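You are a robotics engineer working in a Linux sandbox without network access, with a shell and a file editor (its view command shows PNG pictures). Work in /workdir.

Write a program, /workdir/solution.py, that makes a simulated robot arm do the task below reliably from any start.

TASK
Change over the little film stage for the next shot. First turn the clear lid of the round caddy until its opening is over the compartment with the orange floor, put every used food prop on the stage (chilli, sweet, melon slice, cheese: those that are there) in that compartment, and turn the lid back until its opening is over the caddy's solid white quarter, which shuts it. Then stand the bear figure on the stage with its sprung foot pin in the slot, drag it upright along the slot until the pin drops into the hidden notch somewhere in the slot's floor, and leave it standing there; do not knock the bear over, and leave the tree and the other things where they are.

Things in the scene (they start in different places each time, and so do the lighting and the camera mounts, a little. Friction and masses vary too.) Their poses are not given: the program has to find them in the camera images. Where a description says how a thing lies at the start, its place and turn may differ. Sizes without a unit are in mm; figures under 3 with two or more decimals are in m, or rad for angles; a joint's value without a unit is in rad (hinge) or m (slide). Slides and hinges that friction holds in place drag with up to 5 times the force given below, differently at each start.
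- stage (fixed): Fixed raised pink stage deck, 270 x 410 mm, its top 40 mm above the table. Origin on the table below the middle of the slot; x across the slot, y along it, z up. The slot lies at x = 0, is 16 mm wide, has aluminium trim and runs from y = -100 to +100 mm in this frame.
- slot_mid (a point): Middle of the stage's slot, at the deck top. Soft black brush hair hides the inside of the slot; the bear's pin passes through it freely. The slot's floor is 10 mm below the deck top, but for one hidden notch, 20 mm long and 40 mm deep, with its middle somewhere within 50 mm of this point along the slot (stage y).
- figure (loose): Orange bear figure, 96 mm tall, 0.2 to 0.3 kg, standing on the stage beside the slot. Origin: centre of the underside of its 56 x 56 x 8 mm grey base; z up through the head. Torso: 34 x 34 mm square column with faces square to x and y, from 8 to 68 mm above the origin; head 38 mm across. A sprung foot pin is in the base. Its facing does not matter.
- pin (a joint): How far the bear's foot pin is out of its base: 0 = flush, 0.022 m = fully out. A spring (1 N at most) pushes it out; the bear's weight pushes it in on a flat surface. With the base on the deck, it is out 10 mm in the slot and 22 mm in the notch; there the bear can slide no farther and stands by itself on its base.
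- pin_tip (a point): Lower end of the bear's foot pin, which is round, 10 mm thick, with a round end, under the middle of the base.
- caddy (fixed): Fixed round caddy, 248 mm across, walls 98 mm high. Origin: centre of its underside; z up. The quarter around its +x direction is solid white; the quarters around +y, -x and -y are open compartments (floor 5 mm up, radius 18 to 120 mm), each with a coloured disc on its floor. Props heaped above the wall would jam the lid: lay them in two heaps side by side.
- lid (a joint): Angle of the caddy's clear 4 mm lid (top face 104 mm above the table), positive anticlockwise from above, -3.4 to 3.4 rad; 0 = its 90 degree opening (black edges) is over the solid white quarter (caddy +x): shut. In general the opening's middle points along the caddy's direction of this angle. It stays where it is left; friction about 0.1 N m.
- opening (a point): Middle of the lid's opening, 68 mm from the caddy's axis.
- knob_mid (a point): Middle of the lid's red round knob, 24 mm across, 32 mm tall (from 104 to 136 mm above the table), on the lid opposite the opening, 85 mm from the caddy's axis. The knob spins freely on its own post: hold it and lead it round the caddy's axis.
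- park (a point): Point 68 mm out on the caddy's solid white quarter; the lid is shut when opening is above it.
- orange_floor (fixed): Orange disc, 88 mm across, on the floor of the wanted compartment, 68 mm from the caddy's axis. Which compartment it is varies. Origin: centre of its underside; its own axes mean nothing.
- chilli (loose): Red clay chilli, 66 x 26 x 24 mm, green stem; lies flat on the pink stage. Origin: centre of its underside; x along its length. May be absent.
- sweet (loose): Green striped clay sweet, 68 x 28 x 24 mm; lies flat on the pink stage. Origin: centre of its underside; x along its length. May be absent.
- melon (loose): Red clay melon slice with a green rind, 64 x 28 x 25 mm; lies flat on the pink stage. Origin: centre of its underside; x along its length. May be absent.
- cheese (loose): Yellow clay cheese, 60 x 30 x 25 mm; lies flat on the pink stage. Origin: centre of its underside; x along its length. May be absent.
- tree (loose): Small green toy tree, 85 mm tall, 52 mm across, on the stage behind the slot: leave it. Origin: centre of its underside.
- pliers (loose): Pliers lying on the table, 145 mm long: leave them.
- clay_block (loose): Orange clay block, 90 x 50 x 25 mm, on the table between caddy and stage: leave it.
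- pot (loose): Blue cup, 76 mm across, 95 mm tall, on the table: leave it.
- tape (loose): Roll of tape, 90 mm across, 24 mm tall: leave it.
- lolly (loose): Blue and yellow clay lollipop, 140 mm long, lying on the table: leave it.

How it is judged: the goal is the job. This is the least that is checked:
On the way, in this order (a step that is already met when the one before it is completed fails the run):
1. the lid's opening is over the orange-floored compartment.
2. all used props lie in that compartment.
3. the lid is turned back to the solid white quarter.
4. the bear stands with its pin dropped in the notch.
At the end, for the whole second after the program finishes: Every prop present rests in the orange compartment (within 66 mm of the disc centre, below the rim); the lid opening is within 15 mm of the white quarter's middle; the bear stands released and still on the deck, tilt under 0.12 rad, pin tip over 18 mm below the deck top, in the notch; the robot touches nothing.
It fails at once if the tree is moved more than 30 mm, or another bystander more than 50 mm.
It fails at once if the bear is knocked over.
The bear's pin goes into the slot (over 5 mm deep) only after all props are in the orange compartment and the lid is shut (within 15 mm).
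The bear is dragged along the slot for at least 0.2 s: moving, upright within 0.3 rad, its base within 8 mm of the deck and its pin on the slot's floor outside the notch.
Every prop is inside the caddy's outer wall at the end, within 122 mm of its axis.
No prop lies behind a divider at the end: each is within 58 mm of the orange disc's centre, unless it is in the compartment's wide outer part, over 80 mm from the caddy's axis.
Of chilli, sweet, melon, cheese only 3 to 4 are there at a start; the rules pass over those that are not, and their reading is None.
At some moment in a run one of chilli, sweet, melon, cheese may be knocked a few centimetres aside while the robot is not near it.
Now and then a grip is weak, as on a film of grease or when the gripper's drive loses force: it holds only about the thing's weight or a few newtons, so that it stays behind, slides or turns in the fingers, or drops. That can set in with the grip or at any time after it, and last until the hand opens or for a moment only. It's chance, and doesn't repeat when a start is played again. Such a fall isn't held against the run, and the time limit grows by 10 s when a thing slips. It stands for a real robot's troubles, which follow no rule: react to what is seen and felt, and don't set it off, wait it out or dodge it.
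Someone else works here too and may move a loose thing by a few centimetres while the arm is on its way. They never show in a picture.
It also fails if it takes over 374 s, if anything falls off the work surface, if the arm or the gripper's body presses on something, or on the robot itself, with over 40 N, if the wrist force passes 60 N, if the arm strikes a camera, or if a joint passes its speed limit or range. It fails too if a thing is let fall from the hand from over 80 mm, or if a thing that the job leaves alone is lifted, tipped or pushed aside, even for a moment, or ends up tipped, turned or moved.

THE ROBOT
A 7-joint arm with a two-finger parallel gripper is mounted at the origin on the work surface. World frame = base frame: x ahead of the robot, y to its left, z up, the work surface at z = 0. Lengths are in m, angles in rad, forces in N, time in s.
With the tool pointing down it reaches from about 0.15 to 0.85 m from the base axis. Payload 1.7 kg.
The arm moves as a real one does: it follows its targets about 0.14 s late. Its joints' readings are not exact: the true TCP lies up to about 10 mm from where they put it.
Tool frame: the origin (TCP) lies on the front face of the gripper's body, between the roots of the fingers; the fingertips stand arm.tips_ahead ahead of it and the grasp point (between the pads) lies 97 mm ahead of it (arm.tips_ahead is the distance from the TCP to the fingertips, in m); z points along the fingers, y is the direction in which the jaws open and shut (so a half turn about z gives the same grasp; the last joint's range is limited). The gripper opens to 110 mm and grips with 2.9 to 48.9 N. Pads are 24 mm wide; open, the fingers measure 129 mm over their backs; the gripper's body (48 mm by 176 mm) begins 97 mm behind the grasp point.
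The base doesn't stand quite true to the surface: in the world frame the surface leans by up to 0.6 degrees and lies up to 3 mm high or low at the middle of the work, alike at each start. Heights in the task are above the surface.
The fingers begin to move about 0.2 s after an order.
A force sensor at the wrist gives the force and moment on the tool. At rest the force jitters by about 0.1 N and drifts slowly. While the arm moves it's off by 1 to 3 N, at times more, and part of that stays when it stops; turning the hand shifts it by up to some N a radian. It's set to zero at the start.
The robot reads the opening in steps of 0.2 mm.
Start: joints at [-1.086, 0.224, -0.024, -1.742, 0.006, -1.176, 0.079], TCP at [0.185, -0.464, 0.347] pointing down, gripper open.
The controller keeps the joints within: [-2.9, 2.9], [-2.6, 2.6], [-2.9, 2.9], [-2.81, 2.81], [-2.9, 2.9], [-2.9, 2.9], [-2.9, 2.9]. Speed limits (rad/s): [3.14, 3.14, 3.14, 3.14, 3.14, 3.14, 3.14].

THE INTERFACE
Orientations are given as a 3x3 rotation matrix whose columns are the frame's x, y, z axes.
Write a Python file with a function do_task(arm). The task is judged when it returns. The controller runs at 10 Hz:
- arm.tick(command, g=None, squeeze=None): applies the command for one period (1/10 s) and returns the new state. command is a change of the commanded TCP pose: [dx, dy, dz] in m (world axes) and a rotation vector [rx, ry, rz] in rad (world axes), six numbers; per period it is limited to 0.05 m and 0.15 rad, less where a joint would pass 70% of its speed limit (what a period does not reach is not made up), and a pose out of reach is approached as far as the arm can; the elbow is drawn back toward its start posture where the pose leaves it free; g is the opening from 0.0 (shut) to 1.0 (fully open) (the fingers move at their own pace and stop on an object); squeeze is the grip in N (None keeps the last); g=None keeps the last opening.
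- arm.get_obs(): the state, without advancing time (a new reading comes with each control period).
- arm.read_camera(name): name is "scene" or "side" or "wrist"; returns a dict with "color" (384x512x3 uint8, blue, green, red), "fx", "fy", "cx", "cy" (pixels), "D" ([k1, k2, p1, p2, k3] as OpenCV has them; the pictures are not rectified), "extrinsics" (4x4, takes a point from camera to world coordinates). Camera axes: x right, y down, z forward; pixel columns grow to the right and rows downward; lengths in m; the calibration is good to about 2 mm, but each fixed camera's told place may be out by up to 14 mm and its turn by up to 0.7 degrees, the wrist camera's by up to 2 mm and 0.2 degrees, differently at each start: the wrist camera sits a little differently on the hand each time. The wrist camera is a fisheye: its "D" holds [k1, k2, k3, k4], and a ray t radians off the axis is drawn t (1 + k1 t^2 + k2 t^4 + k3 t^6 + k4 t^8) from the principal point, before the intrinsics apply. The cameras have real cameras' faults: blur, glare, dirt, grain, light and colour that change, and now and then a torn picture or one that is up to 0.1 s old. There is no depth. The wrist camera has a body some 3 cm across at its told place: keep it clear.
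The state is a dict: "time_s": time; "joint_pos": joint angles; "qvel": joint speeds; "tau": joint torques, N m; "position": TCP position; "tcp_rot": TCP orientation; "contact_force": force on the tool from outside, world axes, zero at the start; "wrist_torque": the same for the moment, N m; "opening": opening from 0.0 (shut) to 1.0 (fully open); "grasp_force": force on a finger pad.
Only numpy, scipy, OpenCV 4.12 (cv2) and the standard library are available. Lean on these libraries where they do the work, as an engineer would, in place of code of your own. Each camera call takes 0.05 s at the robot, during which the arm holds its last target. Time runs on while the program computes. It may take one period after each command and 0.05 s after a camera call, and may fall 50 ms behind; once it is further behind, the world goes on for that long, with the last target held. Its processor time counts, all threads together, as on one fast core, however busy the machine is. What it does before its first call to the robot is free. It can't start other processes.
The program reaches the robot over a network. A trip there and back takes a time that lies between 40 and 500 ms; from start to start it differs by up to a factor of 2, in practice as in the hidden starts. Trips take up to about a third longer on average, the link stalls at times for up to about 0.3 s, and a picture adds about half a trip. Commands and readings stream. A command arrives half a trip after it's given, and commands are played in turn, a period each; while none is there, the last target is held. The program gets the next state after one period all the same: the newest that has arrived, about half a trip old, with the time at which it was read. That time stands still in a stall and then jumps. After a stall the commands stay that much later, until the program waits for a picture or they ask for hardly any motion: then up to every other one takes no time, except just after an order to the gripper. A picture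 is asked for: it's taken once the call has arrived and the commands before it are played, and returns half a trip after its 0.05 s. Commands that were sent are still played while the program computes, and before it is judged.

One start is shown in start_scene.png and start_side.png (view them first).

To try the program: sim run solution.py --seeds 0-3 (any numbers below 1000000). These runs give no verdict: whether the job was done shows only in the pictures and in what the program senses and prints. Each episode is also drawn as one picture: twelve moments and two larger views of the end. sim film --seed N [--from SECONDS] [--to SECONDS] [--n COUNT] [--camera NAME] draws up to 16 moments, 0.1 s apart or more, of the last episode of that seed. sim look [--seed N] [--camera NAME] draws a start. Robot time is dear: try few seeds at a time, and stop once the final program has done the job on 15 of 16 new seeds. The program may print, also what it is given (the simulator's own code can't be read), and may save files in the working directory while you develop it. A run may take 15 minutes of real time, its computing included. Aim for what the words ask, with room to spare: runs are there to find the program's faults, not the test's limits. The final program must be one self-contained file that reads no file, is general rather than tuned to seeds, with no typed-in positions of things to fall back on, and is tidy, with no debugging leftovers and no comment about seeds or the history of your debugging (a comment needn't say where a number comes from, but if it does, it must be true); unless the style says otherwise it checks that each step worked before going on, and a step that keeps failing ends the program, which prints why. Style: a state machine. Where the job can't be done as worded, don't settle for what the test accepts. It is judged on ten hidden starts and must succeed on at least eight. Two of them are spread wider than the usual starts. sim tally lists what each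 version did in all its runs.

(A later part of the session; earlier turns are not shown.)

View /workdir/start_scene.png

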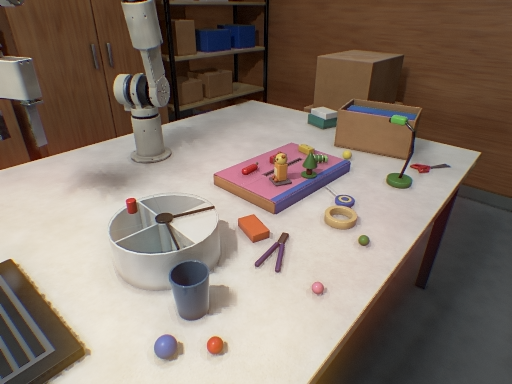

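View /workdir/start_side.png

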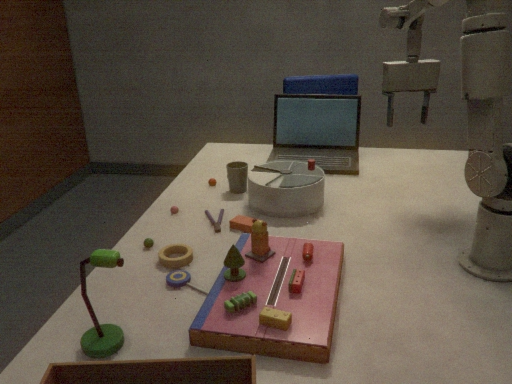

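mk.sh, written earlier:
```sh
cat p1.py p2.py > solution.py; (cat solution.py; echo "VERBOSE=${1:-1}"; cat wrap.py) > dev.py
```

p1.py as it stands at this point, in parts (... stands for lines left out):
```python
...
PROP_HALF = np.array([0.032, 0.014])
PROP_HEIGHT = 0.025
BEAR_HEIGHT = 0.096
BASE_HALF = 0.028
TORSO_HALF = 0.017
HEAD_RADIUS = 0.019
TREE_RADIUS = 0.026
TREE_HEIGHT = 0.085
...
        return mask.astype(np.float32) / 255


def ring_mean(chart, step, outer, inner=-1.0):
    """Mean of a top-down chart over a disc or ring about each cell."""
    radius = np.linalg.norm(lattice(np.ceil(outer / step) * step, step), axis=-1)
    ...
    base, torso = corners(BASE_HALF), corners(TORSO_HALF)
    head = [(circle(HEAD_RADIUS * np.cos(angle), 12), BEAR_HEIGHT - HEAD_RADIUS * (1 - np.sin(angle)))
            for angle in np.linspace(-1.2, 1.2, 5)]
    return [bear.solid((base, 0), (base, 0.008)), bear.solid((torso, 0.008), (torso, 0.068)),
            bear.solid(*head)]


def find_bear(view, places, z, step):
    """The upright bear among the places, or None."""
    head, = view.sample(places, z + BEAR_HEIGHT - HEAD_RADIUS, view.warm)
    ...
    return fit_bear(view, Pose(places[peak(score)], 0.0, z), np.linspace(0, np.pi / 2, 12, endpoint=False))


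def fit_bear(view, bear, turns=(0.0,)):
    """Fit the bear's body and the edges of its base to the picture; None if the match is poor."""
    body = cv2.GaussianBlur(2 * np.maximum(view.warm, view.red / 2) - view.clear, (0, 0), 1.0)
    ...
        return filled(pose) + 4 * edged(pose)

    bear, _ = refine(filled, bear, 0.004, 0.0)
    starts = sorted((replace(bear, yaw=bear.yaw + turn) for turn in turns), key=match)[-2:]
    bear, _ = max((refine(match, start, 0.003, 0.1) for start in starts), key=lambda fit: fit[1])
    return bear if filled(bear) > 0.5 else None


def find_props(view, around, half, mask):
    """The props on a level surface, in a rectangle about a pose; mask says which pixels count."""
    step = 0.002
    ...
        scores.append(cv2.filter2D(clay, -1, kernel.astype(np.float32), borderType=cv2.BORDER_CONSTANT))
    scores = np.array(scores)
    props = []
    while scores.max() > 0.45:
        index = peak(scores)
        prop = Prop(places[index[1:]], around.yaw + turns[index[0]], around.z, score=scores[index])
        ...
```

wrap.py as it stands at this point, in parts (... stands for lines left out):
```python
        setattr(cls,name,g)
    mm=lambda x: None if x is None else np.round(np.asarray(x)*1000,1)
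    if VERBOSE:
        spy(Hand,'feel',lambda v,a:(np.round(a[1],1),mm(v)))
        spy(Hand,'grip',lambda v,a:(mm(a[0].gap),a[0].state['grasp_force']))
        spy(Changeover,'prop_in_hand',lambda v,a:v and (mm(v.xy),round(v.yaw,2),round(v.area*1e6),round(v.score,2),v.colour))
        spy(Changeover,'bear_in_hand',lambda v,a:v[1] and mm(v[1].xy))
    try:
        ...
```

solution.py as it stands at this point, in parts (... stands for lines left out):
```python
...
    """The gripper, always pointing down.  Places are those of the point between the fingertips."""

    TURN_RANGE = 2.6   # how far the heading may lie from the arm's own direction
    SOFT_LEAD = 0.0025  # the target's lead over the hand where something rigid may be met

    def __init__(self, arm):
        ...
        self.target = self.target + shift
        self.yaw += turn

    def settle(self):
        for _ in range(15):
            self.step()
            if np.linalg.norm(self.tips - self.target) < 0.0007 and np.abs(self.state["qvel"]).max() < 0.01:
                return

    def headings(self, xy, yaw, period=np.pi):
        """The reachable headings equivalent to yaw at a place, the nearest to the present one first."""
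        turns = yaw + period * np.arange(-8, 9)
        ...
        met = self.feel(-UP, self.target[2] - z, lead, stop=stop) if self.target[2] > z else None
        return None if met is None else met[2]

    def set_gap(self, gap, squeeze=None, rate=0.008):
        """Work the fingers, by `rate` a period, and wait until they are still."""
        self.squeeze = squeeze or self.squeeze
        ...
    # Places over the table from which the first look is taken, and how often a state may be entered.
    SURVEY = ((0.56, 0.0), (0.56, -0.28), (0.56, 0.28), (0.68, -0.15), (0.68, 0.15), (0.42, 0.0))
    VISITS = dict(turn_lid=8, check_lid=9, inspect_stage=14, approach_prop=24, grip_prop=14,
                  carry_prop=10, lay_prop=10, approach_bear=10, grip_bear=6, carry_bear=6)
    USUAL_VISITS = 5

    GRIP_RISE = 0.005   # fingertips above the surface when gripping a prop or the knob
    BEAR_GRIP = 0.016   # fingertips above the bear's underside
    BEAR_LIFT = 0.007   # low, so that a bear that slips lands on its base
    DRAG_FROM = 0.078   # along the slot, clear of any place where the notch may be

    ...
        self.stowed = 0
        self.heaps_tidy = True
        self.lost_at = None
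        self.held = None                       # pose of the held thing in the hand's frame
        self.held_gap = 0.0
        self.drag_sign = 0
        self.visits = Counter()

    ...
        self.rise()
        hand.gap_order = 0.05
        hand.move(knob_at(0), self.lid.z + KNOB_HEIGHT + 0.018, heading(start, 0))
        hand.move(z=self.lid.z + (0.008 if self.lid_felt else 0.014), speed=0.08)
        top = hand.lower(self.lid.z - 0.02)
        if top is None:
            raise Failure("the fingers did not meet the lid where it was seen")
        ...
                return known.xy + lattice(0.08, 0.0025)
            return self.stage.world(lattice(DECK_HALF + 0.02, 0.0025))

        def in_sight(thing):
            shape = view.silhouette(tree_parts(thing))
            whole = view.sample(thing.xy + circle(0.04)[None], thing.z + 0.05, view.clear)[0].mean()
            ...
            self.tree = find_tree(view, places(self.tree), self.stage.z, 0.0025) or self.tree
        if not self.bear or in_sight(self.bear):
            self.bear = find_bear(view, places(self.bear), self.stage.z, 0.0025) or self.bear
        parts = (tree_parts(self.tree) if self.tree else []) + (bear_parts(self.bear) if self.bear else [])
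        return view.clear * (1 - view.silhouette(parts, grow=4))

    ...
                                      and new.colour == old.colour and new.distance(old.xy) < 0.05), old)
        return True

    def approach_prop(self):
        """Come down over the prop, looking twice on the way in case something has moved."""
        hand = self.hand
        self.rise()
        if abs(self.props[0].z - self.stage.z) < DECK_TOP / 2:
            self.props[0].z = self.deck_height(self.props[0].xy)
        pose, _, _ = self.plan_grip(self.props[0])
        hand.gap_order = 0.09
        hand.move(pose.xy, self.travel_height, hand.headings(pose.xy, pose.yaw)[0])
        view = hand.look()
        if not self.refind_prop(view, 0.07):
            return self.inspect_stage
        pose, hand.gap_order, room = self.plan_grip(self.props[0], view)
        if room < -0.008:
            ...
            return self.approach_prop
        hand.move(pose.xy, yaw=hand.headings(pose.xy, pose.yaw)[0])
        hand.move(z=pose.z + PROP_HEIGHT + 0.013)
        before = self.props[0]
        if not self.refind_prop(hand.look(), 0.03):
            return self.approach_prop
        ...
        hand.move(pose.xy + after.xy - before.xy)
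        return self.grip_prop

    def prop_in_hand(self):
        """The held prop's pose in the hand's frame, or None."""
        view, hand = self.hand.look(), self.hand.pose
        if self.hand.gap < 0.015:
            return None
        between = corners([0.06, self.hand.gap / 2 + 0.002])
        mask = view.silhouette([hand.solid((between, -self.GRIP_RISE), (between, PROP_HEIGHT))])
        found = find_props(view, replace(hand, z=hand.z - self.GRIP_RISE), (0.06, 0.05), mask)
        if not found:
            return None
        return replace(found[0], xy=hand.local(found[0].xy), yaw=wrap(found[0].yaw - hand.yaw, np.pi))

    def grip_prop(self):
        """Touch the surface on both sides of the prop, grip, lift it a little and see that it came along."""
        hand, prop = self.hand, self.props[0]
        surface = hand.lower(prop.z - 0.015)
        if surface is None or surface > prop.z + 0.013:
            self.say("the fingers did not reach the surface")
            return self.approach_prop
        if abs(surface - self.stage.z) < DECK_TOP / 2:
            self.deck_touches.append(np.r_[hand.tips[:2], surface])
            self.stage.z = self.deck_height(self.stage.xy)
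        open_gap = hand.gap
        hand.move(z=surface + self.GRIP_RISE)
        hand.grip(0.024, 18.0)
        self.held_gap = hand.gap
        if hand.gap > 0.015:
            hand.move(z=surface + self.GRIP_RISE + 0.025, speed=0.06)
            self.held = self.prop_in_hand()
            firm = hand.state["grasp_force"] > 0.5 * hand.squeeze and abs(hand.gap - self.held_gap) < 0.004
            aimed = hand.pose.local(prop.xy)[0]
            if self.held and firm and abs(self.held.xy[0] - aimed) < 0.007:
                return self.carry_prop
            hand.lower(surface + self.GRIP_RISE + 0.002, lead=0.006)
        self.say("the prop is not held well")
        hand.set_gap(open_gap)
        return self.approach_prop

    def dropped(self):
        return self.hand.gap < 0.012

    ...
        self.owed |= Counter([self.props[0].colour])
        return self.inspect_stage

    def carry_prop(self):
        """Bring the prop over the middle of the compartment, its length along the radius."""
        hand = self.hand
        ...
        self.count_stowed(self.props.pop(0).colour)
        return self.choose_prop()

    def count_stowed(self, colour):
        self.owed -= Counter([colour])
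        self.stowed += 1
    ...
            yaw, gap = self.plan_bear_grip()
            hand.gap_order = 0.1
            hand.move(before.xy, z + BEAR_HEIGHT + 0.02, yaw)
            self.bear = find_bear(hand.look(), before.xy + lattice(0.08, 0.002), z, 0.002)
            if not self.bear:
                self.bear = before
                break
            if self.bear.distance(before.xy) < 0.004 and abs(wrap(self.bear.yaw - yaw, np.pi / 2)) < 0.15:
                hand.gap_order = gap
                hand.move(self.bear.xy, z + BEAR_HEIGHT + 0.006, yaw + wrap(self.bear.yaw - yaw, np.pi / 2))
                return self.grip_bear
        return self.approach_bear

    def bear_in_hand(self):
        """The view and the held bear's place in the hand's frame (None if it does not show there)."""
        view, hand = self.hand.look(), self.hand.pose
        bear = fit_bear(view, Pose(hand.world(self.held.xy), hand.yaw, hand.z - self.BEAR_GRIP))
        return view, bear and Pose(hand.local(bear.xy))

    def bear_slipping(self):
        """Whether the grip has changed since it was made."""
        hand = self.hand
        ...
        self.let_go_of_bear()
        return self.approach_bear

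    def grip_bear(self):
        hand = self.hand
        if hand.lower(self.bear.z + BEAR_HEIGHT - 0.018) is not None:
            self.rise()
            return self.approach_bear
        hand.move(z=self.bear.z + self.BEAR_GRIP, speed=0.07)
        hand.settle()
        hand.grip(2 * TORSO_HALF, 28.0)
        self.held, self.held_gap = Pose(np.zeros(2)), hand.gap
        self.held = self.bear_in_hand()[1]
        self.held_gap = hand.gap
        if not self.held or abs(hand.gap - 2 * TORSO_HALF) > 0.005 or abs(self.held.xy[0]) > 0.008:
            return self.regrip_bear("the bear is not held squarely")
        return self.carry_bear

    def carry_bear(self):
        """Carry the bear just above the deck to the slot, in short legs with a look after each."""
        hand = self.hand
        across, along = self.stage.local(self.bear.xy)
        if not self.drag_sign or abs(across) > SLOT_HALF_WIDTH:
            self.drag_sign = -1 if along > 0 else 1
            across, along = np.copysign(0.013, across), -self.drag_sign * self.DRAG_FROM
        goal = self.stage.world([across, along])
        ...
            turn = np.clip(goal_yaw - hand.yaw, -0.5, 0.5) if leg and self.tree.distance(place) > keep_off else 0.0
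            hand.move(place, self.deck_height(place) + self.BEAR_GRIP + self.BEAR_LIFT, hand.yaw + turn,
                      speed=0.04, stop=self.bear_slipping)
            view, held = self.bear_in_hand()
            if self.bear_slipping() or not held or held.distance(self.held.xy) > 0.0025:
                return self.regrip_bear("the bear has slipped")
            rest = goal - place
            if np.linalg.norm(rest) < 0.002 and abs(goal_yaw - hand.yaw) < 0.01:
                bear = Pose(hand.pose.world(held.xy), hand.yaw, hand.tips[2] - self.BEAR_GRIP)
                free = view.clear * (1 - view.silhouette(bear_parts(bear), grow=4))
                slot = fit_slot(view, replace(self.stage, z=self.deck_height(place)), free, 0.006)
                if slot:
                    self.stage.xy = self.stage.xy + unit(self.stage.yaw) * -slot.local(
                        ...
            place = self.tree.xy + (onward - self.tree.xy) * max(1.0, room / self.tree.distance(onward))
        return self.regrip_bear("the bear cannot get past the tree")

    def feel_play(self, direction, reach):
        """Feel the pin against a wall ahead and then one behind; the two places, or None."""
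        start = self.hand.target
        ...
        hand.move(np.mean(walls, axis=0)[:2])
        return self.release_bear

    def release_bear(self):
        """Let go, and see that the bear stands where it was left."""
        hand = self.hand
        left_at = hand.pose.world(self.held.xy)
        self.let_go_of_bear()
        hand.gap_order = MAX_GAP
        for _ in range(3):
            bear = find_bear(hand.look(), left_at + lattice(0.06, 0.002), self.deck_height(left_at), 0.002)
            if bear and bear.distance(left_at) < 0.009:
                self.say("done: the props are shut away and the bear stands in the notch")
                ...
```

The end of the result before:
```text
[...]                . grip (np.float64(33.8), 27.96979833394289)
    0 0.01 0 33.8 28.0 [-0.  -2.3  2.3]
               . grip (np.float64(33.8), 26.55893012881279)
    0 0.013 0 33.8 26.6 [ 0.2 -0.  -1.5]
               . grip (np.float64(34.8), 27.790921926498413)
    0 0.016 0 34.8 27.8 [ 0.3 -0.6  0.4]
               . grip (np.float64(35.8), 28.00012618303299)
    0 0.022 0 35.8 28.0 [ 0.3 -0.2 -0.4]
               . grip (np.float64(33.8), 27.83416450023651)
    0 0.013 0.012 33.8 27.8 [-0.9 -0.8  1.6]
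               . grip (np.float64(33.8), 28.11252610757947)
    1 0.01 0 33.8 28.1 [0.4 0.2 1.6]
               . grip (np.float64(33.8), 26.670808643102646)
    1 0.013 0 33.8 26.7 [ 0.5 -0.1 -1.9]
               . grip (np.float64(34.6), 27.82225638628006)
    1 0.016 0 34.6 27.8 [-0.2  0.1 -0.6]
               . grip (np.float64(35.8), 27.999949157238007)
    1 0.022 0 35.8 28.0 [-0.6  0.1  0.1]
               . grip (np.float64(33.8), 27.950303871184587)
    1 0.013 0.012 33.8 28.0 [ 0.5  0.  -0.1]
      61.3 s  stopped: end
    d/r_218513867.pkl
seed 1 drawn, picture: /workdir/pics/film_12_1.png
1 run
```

```bash
cd /workdir; cat > ed.py <<'E'
class Ed:
    def __init__(s,f): s.f=f; s.s=open(f).read()
    def span(s,a,b,new):
        i=s.s.index(a); j=s.s.index(b,i+1); s.s=s.s[:i]+new+s.s[j:]
    def sub(s,a,b):
        assert s.s.count(a)==1,(s.s.count(a),a); s.s=s.s.replace(a,b)
    def save(s): open(s.f,'w').write(s.s)
E
python3 - <<'E'
from ed import Ed
e=Ed('p1.py')
e.sub("BASE_HALF = 0.028\n","BASE_HALF = 0.028\nBASE_HEIGHT = 0.008\n")
e.sub("(base, 0.008)), bear.solid((torso, 0.008)","(base, BASE_HEIGHT)), bear.solid((torso, BASE_HEIGHT)")
e.span("def find_bear","def fit_bear",'''def find_bear(view, stage, places, z, step):
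    """The upright bear among those of the places that are on the deck, or None."""
    head, yellow = view.sample(places, z + BEAR_HEIGHT - HEAD_RADIUS, view.warm, view.warm * (1 - view.orange))
    torso, orange = view.sample(places, z + 0.04, view.warm, view.orange)
    score = (ring_mean(head, step, HEAD_RADIUS) * ring_mean(torso, step, TORSO_HALF + 0.003)
             * np.minimum(ring_mean(yellow, step, HEAD_RADIUS) / 0.25, 1)
             * np.minimum(ring_mean(cv2.erode(orange, np.ones((2, 2))), step, 0.025) / 0.15, 1)
             * (box_distance(stage.local(places), DECK_HALF) < 0))
    if score.max() < 0.2:
        return None
    return fit_bear(view, Pose(places[peak(score)], 0.0, z))


''')
e.sub("def fit_bear(view, bear, turns=(0.0,)):","def fit_bear(view, bear):")
e.sub("sorted((replace(bear, yaw=bear.yaw + turn) for turn in turns), key=match)[-2:]","sorted((replace(bear, yaw=yaw) for yaw in np.linspace(0, np.pi / 2, 12, endpoint=False)), key=match)[-2:]")
e.sub("def ring_mean",'''def image_shift(before, after, mask):
    """By how many pixels what is under the mask has moved from one picture to the other."""
    reach = 14
    x, y, width, height = cv2.boundingRect(mask.astype(np.uint8))
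    padded = cv2.copyMakeBorder(after.tint, reach, reach, reach, reach, cv2.BORDER_REPLICATE)
    window = np.s_[y:y + height, x:x + width]
    match = cv2.matchTemplate(padded[y:y + height + 2 * reach, x:x + width + 2 * reach], before.tint[window],
                              cv2.TM_CCOEFF_NORMED, mask=mask[window].astype(np.float32))
    return float(np.linalg.norm(np.subtract(peak(np.nan_to_num(match)), reach)))


def ring_mean''')
e.save()
e=Ed('p2.py')
e.sub("SOFT_LEAD = 0.0025  #","SOFT_LEAD = 0.003  #")
e.span("    def settle","    def headings",'''    def settle(self):
        for _ in range(12):
            self.step()
            if np.linalg.norm(self.tips - self.target) < 0.001 and np.abs(self.state["qvel"]).max() < 0.03:
                return

''')
e.span("    def feel","    def set_gap",'''    def feel(self, direction, distance, lead=SOFT_LEAD, force=4.0, free=(), yielding=False, stop=None):
        """Advance until something pushes back (or stop() says so) and return that place, else None.

        The target never runs more than `lead` ahead of the measured place, which bounds the force
        of a contact however late the link is, except within the stretches (from, to) listed as free.
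        A yielding hand gives way to side forces.
        """
        self.settle()
        rest, start, sent = self.force, self.tips, 0.0
        for _ in range(int(12 * distance / lead) + 40):
            load, gone = self.force - rest, (self.tips - start) @ direction
            if -load @ direction > force or (stop and stop()):
                met = self.tips
                self.step(direction * (gone - sent))
                return met
            if gone > distance - 0.001:
                return None
            free_to = min(max((end for begin, end in free if gone > begin), default=0.0), distance)
            advance = max(np.clip(min(distance, gone + lead) - sent, 0, lead / 4), min(free_to - sent, 0.004))
            side = load - direction * (load @ direction)
            relief = 2e-5 * np.clip(side - np.clip(side, -2, 2), -15, 15) if yielding else 0
            self.step(direction * advance + relief)
            sent += advance
        return self.tips

    def lower(self, z, lead=SOFT_LEAD, free=(), stop=None):
        """Feel down to height z, with free stretches as heights; the height of a contact, else None."""
        top = self.target[2]
        met = self.feel(-UP, top - z, lead, free=top - np.array(free), stop=stop) if top > z else None
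        return None if met is None else met[2]

''')
e.sub("    BEAR_GRIP = 0.016   # fingertips above the bear's underside\n","    BEAR_GRIP = 0.0092  # fingertips above the bear's underside: any higher and they meet its head\n")
e.sub("        self.held = None                       # pose of the held thing in the hand's frame\n        self.held_gap = 0.0\n",
"        self.held_offset = 0.0                 # of the held prop's middle, ahead of the fingertips\n        self.held_gap = 0.0\n        self.held_view = None                  # the bear in the fingers, when it was gripped\n")
e.sub("approach_bear=10, grip_bear=6, carry_bear=6","approach_bear=12, grip_bear=8, carry_bear=8")
e.sub("""        hand.move(z=self.lid.z + (0.008 if self.lid_felt else 0.014), speed=0.08)
""","""        hand.move(z=self.lid.z + (0.007 if self.lid_felt else 0.012), speed=0.08)
""")
e.span("        def in_sight(thing)","        parts = (tree_parts",'''        def in_sight(parts):
            shape = view.silhouette(parts)
            pixels = view.project(np.vstack(parts))
            framed = ((pixels > 0) & (pixels < view.shape[::-1])).all(axis=1).mean()
            return framed > 0.7 and np.vdot(shape, view.clear) > 0.85 * shape.sum()

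        if not self.tree or in_sight(tree_parts(self.tree)):
            self.tree = find_tree(view, places(self.tree), self.stage.z, 0.0025) or self.tree
        bear = find_bear(view, self.stage, places(self.bear), self.stage.z, 0.0025)
        if bear and (not self.bear or in_sight(bear_parts(bear)) or bear.distance(self.bear.xy) > 0.025):
            self.bear = bear
''')
e.span("        pose, _, _ = self.plan_grip","        before = self.props[0]",'''        pose, hand.gap_order, _ = self.plan_grip(self.props[0])
        hand.move(pose.xy, self.travel_height, self.heading_for(pose))
        view = hand.look()
        if not self.refind_prop(view, 0.07):
            return self.inspect_stage
        pose, gap, room = self.plan_grip(self.props[0], view)
        if room < -0.008:
            self.say("no room for the fingers")
            self.props.append(self.props.pop(0))
            return self.approach_prop
        hand.move(pose.xy, yaw=self.heading_for(pose))
        if gap != hand.gap_order:
            hand.set_gap(gap)
        hand.move(z=pose.z + PROP_HEIGHT + 0.011)
''')
e.sub("    def approach_prop(self):",'''    def heading_for(self, pose):
        """The nearest heading for a grip; on the table, one from which the caddy does not hide it."""
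        headings = self.hand.headings(pose.xy, pose.yaw)
        if pose.z < self.stage.z - DECK_TOP / 2:
            return max(headings, key=lambda yaw: self.lid.distance(pose.xy + CAMERA_AHEAD[0] * unit(yaw)))
        return headings[0]

    def approach_prop(self):''')
e.span("    def prop_in_hand","    def dropped",'''    def prop_in_hand(self):
        """How far ahead of the fingertips the held prop's middle is, or None if it does not show."""
        view, hand = self.hand.look(), self.hand.pose
        between = corners([0.06, self.hand.gap / 2 + 0.002])
        mask = view.silhouette([hand.solid((between, -self.GRIP_RISE), (between, PROP_HEIGHT))])
        found = find_props(view, replace(hand, z=hand.z - self.GRIP_RISE), (0.06, 0.05), mask, least=0.35)
        return hand.local(found[0].xy)[0] if found else None

    def grip_prop(self):
        """Touch the surface on both sides of the prop, grip, lift it a little and see that it came along."""
        hand, prop = self.hand, self.props[0]
        known = self.deck_touches and abs(prop.z - self.stage.z) < DECK_TOP / 2
        surface = hand.lower(prop.z - 0.015, free=[(prop.z + 0.021, prop.z + 0.005)] if known else [])
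        if surface is None or surface > prop.z + 0.013:
            self.say("the fingers did not reach the surface")
            return self.approach_prop
        if abs(surface - self.stage.z) < DECK_TOP / 2:
            self.deck_touches.append(np.r_[hand.tips[:2], surface])
            self.stage.z = self.deck_height(self.stage.xy)
        prop.z, open_gap = surface, hand.gap
        hand.move(z=surface + self.GRIP_RISE)
        hand.grip(0.024, 15.0)
        self.held_gap = hand.gap
        if not self.dropped():
            hand.move(z=surface + self.GRIP_RISE + 0.03, speed=0.06)
            offset = self.prop_in_hand()
            firm = hand.state["grasp_force"] > 0.5 * hand.squeeze and abs(hand.gap - self.held_gap) < 0.004
            if firm and offset is not None and abs(offset - hand.pose.local(prop.xy)[0]) < 0.008:
                self.held_offset, prop.yaw = offset, hand.yaw
                return self.carry_prop
            if not self.dropped():
                hand.lower(surface + self.GRIP_RISE + 0.002, lead=0.008)
        self.say("the prop is not held well")
        hand.set_gap(open_gap)
        return self.approach_prop

''')
e.span("    def carry_prop","    def count_stowed",'''    def carry_to(self, xy, yaw):
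        hand = self.hand
        return (hand.move(z=self.travel_height, stop=self.dropped)
                and hand.move(xy - self.held_offset * unit(yaw), yaw=yaw, stop=self.dropped))

    def carry_prop(self):
        """Bring the prop over the middle of the compartment, its length along the radius."""
        entry = self.compartment.world([0.073, 0])
        if self.carry_to(entry, self.hand.headings(entry, self.compartment.yaw)[0]):
            return self.lay_prop
        return self.prop_lost()

    def lay_prop(self):
        """Lower the prop through the opening, move it over its heap, and lay it down there."""
        hand, floor = self.hand, self.lid.z - LID_TOP + FLOOR_TOP
        hand.move(z=self.lid.z + 0.018, stop=self.dropped)
        blocked = hand.lower(floor + 0.066, lead=0.012, stop=self.dropped) is not None
        if self.dropped():
            return self.prop_lost()
        if blocked:
            self.say("the prop does not pass the opening")
            return self.return_prop
        if hand.gap < 0.045:
            side, offset = (-1) ** self.stowed, self.held_offset * unit(hand.yaw)
            inward = max(offset @ unit(self.compartment.yaw), 0.0)
            hand.move(self.compartment.world([0.076, side * (0.019 - 0.5 * inward)]) - offset,
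                      yaw=hand.yaw + side * 0.1)
        else:
            self.heaps_tidy = False
        heaps_top = floor + 0.028 * ((self.stowed + 1) // 2)
        free = [(self.lid.z, heaps_top + self.GRIP_RISE + 0.004)] if self.heaps_tidy else []
        met = hand.lower(floor + 0.009, lead=0.0035, free=free)
        if met is not None:
            hand.move(z=met + 0.001)
        self.heaps_tidy &= not self.dropped()
        hand.set_gap(hand.gap + 0.007)
        self.rise()
        self.count_stowed(self.props.pop(0).colour)
        return self.choose_prop()

    def return_prop(self):
        """Put the prop back where it came from, to take it afresh."""
        hand, prop = self.hand, self.props[0]
        if not self.carry_to(prop.xy, prop.yaw):
            return self.prop_lost()
        hand.move(z=prop.z + 0.045)
        hand.lower(prop.z + self.GRIP_RISE + 0.002, lead=0.006)
        hand.set_gap(hand.gap + 0.012)
        return self.approach_prop

''')
e.sub("find_bear(hand.look(), before.xy","find_bear(hand.look(), self.stage, before.xy")
e.sub("z + BEAR_HEIGHT + 0.006,","z + BEAR_HEIGHT + 0.005,")
e.span("    def bear_in_hand","    def bear_slipping",'''    def held_bear(self):
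        hand = self.hand.pose
        return replace(hand, z=hand.z - self.BEAR_GRIP)

    def bear_shift(self, view):
        """How many pixels the bear has moved in the fingers since it was gripped."""
        mask = view.silhouette(bear_parts(self.held_bear())[1:], grow=5) * view.clear
        return image_shift(self.held_view, view, mask > 0.5)

''')
e.span("    def grip_bear","    def carry_bear",'''    def grip_bear(self):
        """Pass the head, find the top of the base by touch, and grip the torso just above it."""
        hand, deck = self.hand, self.bear.z
        if hand.lower(deck + 0.016, free=[(deck + BEAR_HEIGHT - 0.016, deck + 0.016)]) is not None:
            self.rise()
            return self.approach_bear
        hand.set_gap(0.044, rate=0.005)
        base = hand.lower(deck + 0.003)
        if base is not None:
            self.deck_touches.append(np.r_[hand.tips[:2], base - BASE_HEIGHT])
            hand.move(z=base - BASE_HEIGHT + self.BEAR_GRIP)
            hand.grip(2 * TORSO_HALF, 30.0)
            self.held_view, self.held_gap = hand.look(), hand.gap
            if abs(hand.gap - 2 * TORSO_HALF) < 0.003:
                return self.carry_bear
        self.say("the bear is not held squarely")
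        hand.set_gap(0.058, rate=0.004)
        hand.move(z=self.travel_height, speed=0.1)
        return self.approach_bear

''')
e.sub("""            view, held = self.bear_in_hand()
            if self.bear_slipping() or not held or held.distance(self.held.xy) > 0.0025:
""","""            view = hand.look()
            if self.bear_slipping() or self.bear_shift(view) > 3.5:
""")
e.sub("""                bear = Pose(hand.pose.world(held.xy), hand.yaw, hand.tips[2] - self.BEAR_GRIP)
""","")
e.sub("view.silhouette(bear_parts(bear), grow=4))\n                slot","view.silhouette(bear_parts(self.held_bear()), grow=6))\n                slot")
e.span("    def feel_play","    def release_bear",'''    def feel_wall(self, direction, reach):
        """Move the bear until its pin meets a wall, and back off; the hand's place there, or None."""
        wall = self.hand.feel(direction, reach, lead=0.002, force=3.0, stop=self.bear_slipping)
        if wall is not None:
            self.hand.move((wall - 0.002 * direction)[:2])
        return wall

    def seat_bear(self):
        """Stand the bear with its pin in the slot, and prove that by feeling both of the slot's walls."""
        hand = self.hand
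        off = self.stage.local(hand.tips[:2])[0]
        inward = at_height(-np.copysign(1, off) * unit(self.stage.yaw), 0.0)
        hand.move((hand.target + inward * max(abs(off) - 0.004, 0))[:2], speed=0.02)
        self.feel_wall(inward, min(abs(off), 0.004))
        deck = hand.lower(hand.target[2] - self.BEAR_LIFT - 0.006, lead=0.002, stop=self.bear_slipping)
        if deck is None or self.bear_slipping():
            return self.regrip_bear("the bear did not come to stand on the deck")
        self.deck_touches.append(np.r_[hand.tips[:2], deck - self.BEAR_GRIP])
        hand.move(z=deck + 0.001)
        far = self.feel_wall(inward, 0.012)
        near = self.feel_wall(-inward, 0.02 if far is None else 0.014)
        if far is None and near is not None:
            far = self.feel_wall(inward, 0.014)
        if far is None or near is None or self.bear_slipping():
            return self.regrip_bear("the pin is not felt in the slot")
        hand.move((far + near)[:2] / 2)
        return self.drag_bear

    def drag_bear(self):
        """Drag the bear along the slot until the pin is caught between the notch's two ends."""
        hand = self.hand
        here = hand.target[:2]
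        distance = max(0.068 - self.drag_sign * self.stage.local(here)[1], 0.002)
        end = here + self.drag_sign * distance * unit(self.stage.yaw + np.pi / 2)
        way = np.r_[end - here, self.deck_height(end) - self.deck_height(here)]
        way /= np.linalg.norm(way)
        ahead = hand.feel(way, distance, lead=0.0055, yielding=True, stop=self.bear_slipping)
        if self.bear_slipping():
            return self.regrip_bear("the bear has slipped")
        if ahead is None:
            self.drag_sign = -self.drag_sign
            return self.drag_bear
        hand.move((ahead - 0.005 * way)[:2])
        behind = self.feel_wall(-way, 0.014)
        if self.bear_slipping():
            return self.regrip_bear("the bear has slipped")
        if behind is None:
            return self.drag_bear
        self.say(f"the pin is caught, with {1000 * np.linalg.norm(ahead - behind):.0f} mm of play")
        hand.move((ahead + behind)[:2] / 2)
        return self.release_bear

''')
e.sub("left_at = hand.pose.world(self.held.xy)","left_at = hand.target[:2]")
e.sub("find_bear(hand.look(), left_at + lattice(0.06, 0.002), self.deck_height(left_at), 0.002)","find_bear(hand.look(), self.stage, left_at + lattice(0.06, 0.002),\n                             self.deck_height(left_at), 0.002)")
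e.save()
e=Ed('p1.py')
e.sub("def find_props(view, around, half, mask):","def find_props(view, around, half, mask, least=0.45):")
e.sub("while scores.max() > 0.45:","while scores.max() > least:")
e.save()
e=Ed('wrap.py')
e.span("        spy(Changeover,'prop_in_hand'","    try:","""        spy(Changeover,'prop_in_hand',lambda v,a:mm(v))
        spy(Changeover,'bear_shift',lambda v,a:v)
""")
e.sub("spy(Hand,'feel',lambda v,a:(np.round(a[1],1),mm(v)))","spy(Hand,'feel',lambda v,a:f'{np.round(a[1],1)+0} {mm(v)}')")
e.sub("lambda v,a:(mm(a[0].gap),a[0].state['grasp_force'])","lambda v,a:f\"{mm(a[0].gap)} {a[0].state['grasp_force']:.1f}\"")
e.save()
E
sh mk.sh; sim run dev.py --seeds 0,2,3,4
```

```text
seed 0: ran (245.87 s, 1.97 s of it while the program computed)
  peaks (forces smoothed over 0.04 s; joint_speed as a share of its limit): {'wrist_N': 25.39, 'joint_speed': 0.51}; upsets: ['chilli knocked at 49.2 s']
  printed:
       0.0 s  survey
       3.4 s  study_caddy
       5.7 s  measure_axis
      13.4 s  turn_lid
               . feel [ 0.  0. -1.] [ 371.5 -322.3  112.3]
               . grip 23.8 12.0
      30.1 s  check_lid
      31.8 s  the lid is 2.0 degrees from its goal
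      31.8 s  inspect_stage
      34.3 s  on the stage: {'yellow': 1, 'green': 1, 'red': 2}
      34.3 s  approach_prop
      38.3 s  grip_prop
               . feel [ 0.  0. -1.] [501.  126.5  50.4]
               . grip 28.0 14.9
               . prop_in_hand 1.0
      48.1 s  carry_prop
      51.0 s  lay_prop
               . feel [ 0.  0. -1.] None
               . feel [ 0.  0. -1.] None
      60.5 s  approach_prop
      66.0 s  grip_prop
               . feel [ 0.  0. -1.] [489.7 216.1  50.9]
               . grip 33.6 13.2
               . prop_in_hand -5.0
      75.2 s  carry_prop
      78.5 s  lay_prop
               . feel [ 0.  0. -1.] None
               . feel [ 0.  0. -1.] [ 445.3 -324.4   41.5]
      91.0 s  approach_prop
     100.0 s  the prop has moved
     100.0 s  approach_prop
     103.7 s  grip_prop
               . feel [ 0.  0. -1.] [498.  371.3  52.4]
               . grip 26.7 15.0
               . prop_in_hand 2.0
     111.8 s  carry_prop
     115.7 s  lay_prop
               . feel [ 0.  0. -1.] None
               . feel [ 0.  0. -1.] [ 470.6 -296.4   38.3]
     127.2 s  approach_prop
     130.7 s  inspect_stage
     133.9 s  on the stage: {'red': 1}
     133.9 s  approach_prop
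     138.0 s  grip_prop
               . feel [ 0.  0. -1.] [527.1 262.6  51.4]
               . grip 25.8 15.0
               . prop_in_hand -0.3
     146.6 s  carry_prop
     150.1 s  lay_prop
               . feel [ 0.  0. -1.] None
               . feel [ 0.  0. -1.] [ 442.2 -320.3   43.3]
     164.6 s  inspect_stage
     169.8 s  on the stage: no props
     169.8 s  check_caddy
     173.1 s  turn_lid
               . feel [ 0.  0. -1.] [ 359.2 -181.1  111.9]
               . grip 23.8 12.0
     184.3 s  check_lid
     186.4 s  the lid is -0.5 degrees from its goal
     186.4 s  approach_bear
     192.3 s  grip_bear
               . feel [ 0.  0. -1.] None
               . feel [ 0.  0. -1.] [581.5  85.4  58.3]
               . grip 33.8 30.6
     204.7 s  carry_bear
               . bear_shift 0.0
               . bear_shift 1.0
               . bear_shift 1.0
     209.0 s  seat_bear
               . feel [-1.   0.1  0. ] None
               . feel [ 0.  0. -1.] [533.1 136.8  58.7]
               . feel [-1.   0.1  0. ] [528.4 137.2  60.1]
               . feel [ 1.  -0.1  0. ] [535.9 136.5  59.2]
     221.6 s  drag_bear
               . feel [0.1 1.  0. ] [543.1 252.9  60.5]
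               . feel [-0.1 -1.   0. ] [541.9 241.4  60.8]
     238.5 s  the pin is caught, with 12 mm of play
     238.7 s  release_bear
               . feel [ 0.  0. -1.] [542.8 247.3  59.7]
     244.2 s  done: the props are shut away and the bear stands in the notch
    d/r_219157032.pkl
seed 2: ran (209.7 s, 1.57 s of it while the program computed)
  peaks (forces smoothed over 0.04 s; joint_speed as a share of its limit): {'wrist_N': 27.08, 'joint_speed': 0.53}; upsets: ['cheese knocked at 57.8 s']
  printed:
       0.0 s  survey
       3.3 s  study_caddy
       6.0 s  measure_axis
      13.6 s  turn_lid
               . feel [ 0.  0. -1.] [ 347.2 -368.9  112.2]
               . grip 23.8 11.9
      27.5 s  check_lid
      29.4 s  the lid is -1.4 degrees from its goal
      29.4 s  inspect_stage
      31.8 s  on the stage: {'red': 2, 'green': 1, 'yellow': 1}
      31.8 s  approach_prop
      36.4 s  grip_prop
               . feel [ 0.  0. -1.] [ 576.2 -110.1   49.8]
               . grip 29.9 15.0
               . prop_in_hand 1.9
      46.2 s  carry_prop
      48.3 s  lay_prop
               . feel [ 0.  0. -1.] None
               . feel [ 0.  0. -1.] None
      56.7 s  approach_prop
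      61.5 s  grip_prop
               . feel [ 0.  0. -1.] [515.5  82.8  49.3]
               . grip 27.0 15.0
               . prop_in_hand 2.2
      69.4 s  carry_prop
      72.0 s  lay_prop
               . feel [ 0.  0. -1.] None
               . feel [ 0.  0. -1.] [ 365.9 -247.6   37.3]
      82.4 s  approach_prop
      87.0 s  grip_prop
               . feel [ 0.  0. -1.] [488.4 166.9  50.2]
               . grip 25.8 15.0
               . prop_in_hand 3.1
      94.5 s  carry_prop
      97.5 s  lay_prop
               . feel [ 0.  0. -1.] None
               . feel [ 0.  0. -1.] [ 340.1 -275.5   42.2]
     107.8 s  approach_prop
     112.9 s  grip_prop
               . feel [ 0.  0. -1.] [653.2 170.3  52. ]
               . grip 28.0 15.0
               . prop_in_hand 0.2
     120.1 s  carry_prop
     123.3 s  lay_prop
               . feel [ 0.  0. -1.] None
               . feel [ 0.  0. -1.] [ 367.6 -249.1   42.7]
     135.6 s  inspect_stage
     140.1 s  on the stage: no props
     140.1 s  check_caddy
     142.5 s  turn_lid
               . feel [ 0.  0. -1.] [ 474.  -371.7  112.9]
               . grip 23.8 12.0
     154.8 s  check_lid
     157.5 s  the lid is 0.1 degrees from its goal
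     157.5 s  approach_bear
     162.5 s  grip_bear
               . feel [ 0.  0. -1.] None
               . feel [ 0.  0. -1.] [466.8 -35.9  56.8]
               . grip 33.8 29.9
     174.4 s  carry_bear
               . bear_shift 0.0
               . bear_shift 1.4142135623730951
               . bear_shift 1.4142135623730951
     178.3 s  seat_bear
               . feel [ 1.  -0.2  0. ] None
               . feel [ 0.  0. -1.] [527.6 -18.5  57.7]
               . feel [ 1.  -0.2  0. ] [530.3 -18.7  58.3]
               . feel [-1.   0.2  0. ] [522.9 -17.3  59.2]
     188.6 s  drag_bear
               . feel [0.2 1.  0. ] [547.2  83.8  59.5]
               . feel [-0.2 -1.   0. ] [544.9  72.6  59.5]
     202.7 s  the pin is caught, with 11 mm of play
     202.9 s  release_bear
               . feel [ 0.  0. -1.] [546.5  78.1  58.5]
     208.1 s  done: the props are shut away and the bear stands in the notch
    d/r_219059491.pkl
seed 3: ran (209.85 s, 1.52 s of it while the program computed)
  peaks (forces smoothed over 0.04 s; joint_speed as a share of its limit): {'wrist_N': 21.31, 'joint_speed': 0.45}; upsets: ['cheese knocked at 32.3 s']
  printed:
       0.0 s  survey
       3.4 s  study_caddy
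       5.9 s  measure_axis
      13.6 s  turn_lid
               . feel [ 0.  0. -1.] [ 542.1 -378.8  113.5]
               . grip 23.8 12.0
      31.0 s  check_lid
      32.8 s  the lid is 2.2 degrees from its goal
      32.8 s  inspect_stage
      35.7 s  on the stage: {'red': 2, 'green': 1}
      35.7 s  approach_prop
      40.4 s  grip_prop
               . feel [ 0.  0. -1.] [525.3  73.4  50.2]
               . grip 26.0 15.0
               . prop_in_hand -0.4
      51.1 s  carry_prop
      53.9 s  lay_prop
               . feel [ 0.  0. -1.] None
               . feel [ 0.  0. -1.] None
      62.8 s  approach_prop
      67.5 s  grip_prop
               . feel [ 0.  0. -1.] [612.7  93.9  50.9]
               . grip 28.0 15.0
               . prop_in_hand 1.6
      76.0 s  carry_prop
      78.9 s  lay_prop
               . feel [ 0.  0. -1.] None
               . feel [ 0.  0. -1.] [ 610.3 -360.1   37.7]
      91.2 s  approach_prop
     100.7 s  the prop has moved
     100.7 s  approach_prop
     104.6 s  grip_prop
               . feel [ 0.  0. -1.] [457.4 367.5  52.1]
               . grip 26.7 15.0
               . prop_in_hand 4.0
     112.7 s  carry_prop
     117.0 s  lay_prop
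               . feel [ 0.  0. -1.] None
               . feel [ 0.  0. -1.] [ 631.6 -332.1   43.7]
     128.5 s  inspect_stage
     134.2 s  on the stage: no props
     134.2 s  check_caddy
     137.2 s  turn_lid
               . feel [ 0.  0. -1.] [ 500.1 -243.8  113. ]
               . grip 23.8 12.0
     149.4 s  check_lid
     151.8 s  the lid is -1.3 degrees from its goal
     151.8 s  approach_bear
     157.3 s  grip_bear
               . feel [ 0.  0. -1.] None
               . feel [ 0.  0. -1.] [512.  249.3  59. ]
               . grip 33.8 31.1
     171.3 s  carry_bear
               . bear_shift 0.0
               . bear_shift 1.0
               . bear_shift 0.0
     175.4 s  seat_bear
               . feel [1. 0. 0.] None
               . feel [ 0.  0. -1.] [539.4 302.2  60.4]
               . feel [1. 0. 0.] [543.5 302.4  61. ]
               . feel [-1.  0.  0.] [536.3 302.   61.8]
     187.6 s  drag_bear
               . feel [ 0. -1.  0.] [543.7 207.1  61. ]
               . feel [0. 1. 0.] [543.3 218.3  60.9]
     202.1 s  the pin is caught, with 11 mm of play
     202.3 s  release_bear
               . feel [ 0.  0. -1.] [543.6 212.6  59.4]
     208.3 s  done: the props are shut away and the bear stands in the notch
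    d/r_219050897.pkl
seed 4: ran (199.47 s, 1.53 s of it while the program computed)
  peaks (forces smoothed over 0.04 s; joint_speed as a share of its limit): {'wrist_N': 21.94, 'joint_speed': 0.51}
  printed:
       0.0 s  survey
       3.3 s  study_caddy
       5.5 s  measure_axis
      13.1 s  turn_lid
               . feel [ 0.  0. -1.] [ 487.7 -249.1  112.9]
               . grip 23.8 12.0
      28.1 s  check_lid
      29.7 s  the lid is -1.2 degrees from its goal
      29.7 s  inspect_stage
      32.1 s  on the stage: {'green': 1, 'red': 1, 'yellow': 1}
      32.1 s  approach_prop
      36.4 s  grip_prop
               . feel [ 0.  0. -1.] [577.8 120.6  50.8]
               . grip 27.0 6.1
               . prop_in_hand 0.9
               . feel [ 0.  0. -1.] None
      49.6 s  the prop is not held well
      50.8 s  approach_prop
      54.5 s  grip_prop
               . feel [ 0.  0. -1.] [575.7 122.   50.8]
               . grip 27.0 15.0
               . prop_in_hand 0.6
      62.5 s  carry_prop
      65.5 s  lay_prop
               . feel [ 0.  0. -1.] None
               . feel [ 0.  0. -1.] None
      74.6 s  approach_prop
      79.8 s  grip_prop
               . feel [ 0.  0. -1.] [491.2 300.2  51.9]
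               . grip 28.0 14.9
               . prop_in_hand 0.8
      87.1 s  carry_prop
      90.4 s  lay_prop
               . feel [ 0.  0. -1.] None
               . feel [ 0.  0. -1.] [ 566.4 -250.9   39.2]
     101.2 s  approach_prop
     106.6 s  grip_prop
               . feel [ 0.  0. -1.] [604.7 351.5  53.1]
               . grip 29.9 15.0
               . prop_in_hand 1.1
     114.2 s  carry_prop
     117.7 s  lay_prop
               . feel [ 0.  0. -1.] None
               . feel [ 0.  0. -1.] [ 596.2 -228.6   45. ]
     127.0 s  inspect_stage
     132.3 s  on the stage: no props
     132.3 s  check_caddy
     135.0 s  turn_lid
               . feel [ 0.  0. -1.] [ 487.1 -110.2  113.1]
               . grip 23.8 12.0
     147.4 s  check_lid
     149.4 s  the lid is -0.2 degrees from its goal
     149.4 s  approach_bear
     154.5 s  grip_bear
               . feel [ 0.  0. -1.] None
               . feel [ 0.  0. -1.] [472.1 123.1  57.4]
               . grip 33.8 30.7
     166.3 s  carry_bear
               . bear_shift 0.0
               . bear_shift 1.0
               . bear_shift 1.0
     170.5 s  seat_bear
               . feel [ 1.  -0.1  0. ] None
               . feel [ 0.  0. -1.] [540.4 167.7  59. ]
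               . feel [ 1.  -0.1  0. ] [541.5 167.7  60.2]
               . feel [-1.   0.1  0. ] [534.3 168.3  60.6]
     180.1 s  drag_bear
               . feel [0.1 1.  0. ] [545.6 255.1  60.9]
               . feel [-0.1 -1.   0. ] [544.5 243.9  61. ]
     192.4 s  the pin is caught, with 11 mm of play
     192.6 s  release_bear
               . feel [ 0.  0. -1.] [545.5 249.6  59.8]
     197.9 s  done: the props are shut away and the bear stands in the notch
    d/r_219014897.pkl
seed 0 drawn, picture: /workdir/pics/film_16_0.png
seed 2 drawn, picture: /workdir/pics/film_16_2.png
seed 3 drawn, picture: /workdir/pics/film_16_3.png
seed 4 drawn, picture: /workdir/pics/film_16_4.png
4 run
```

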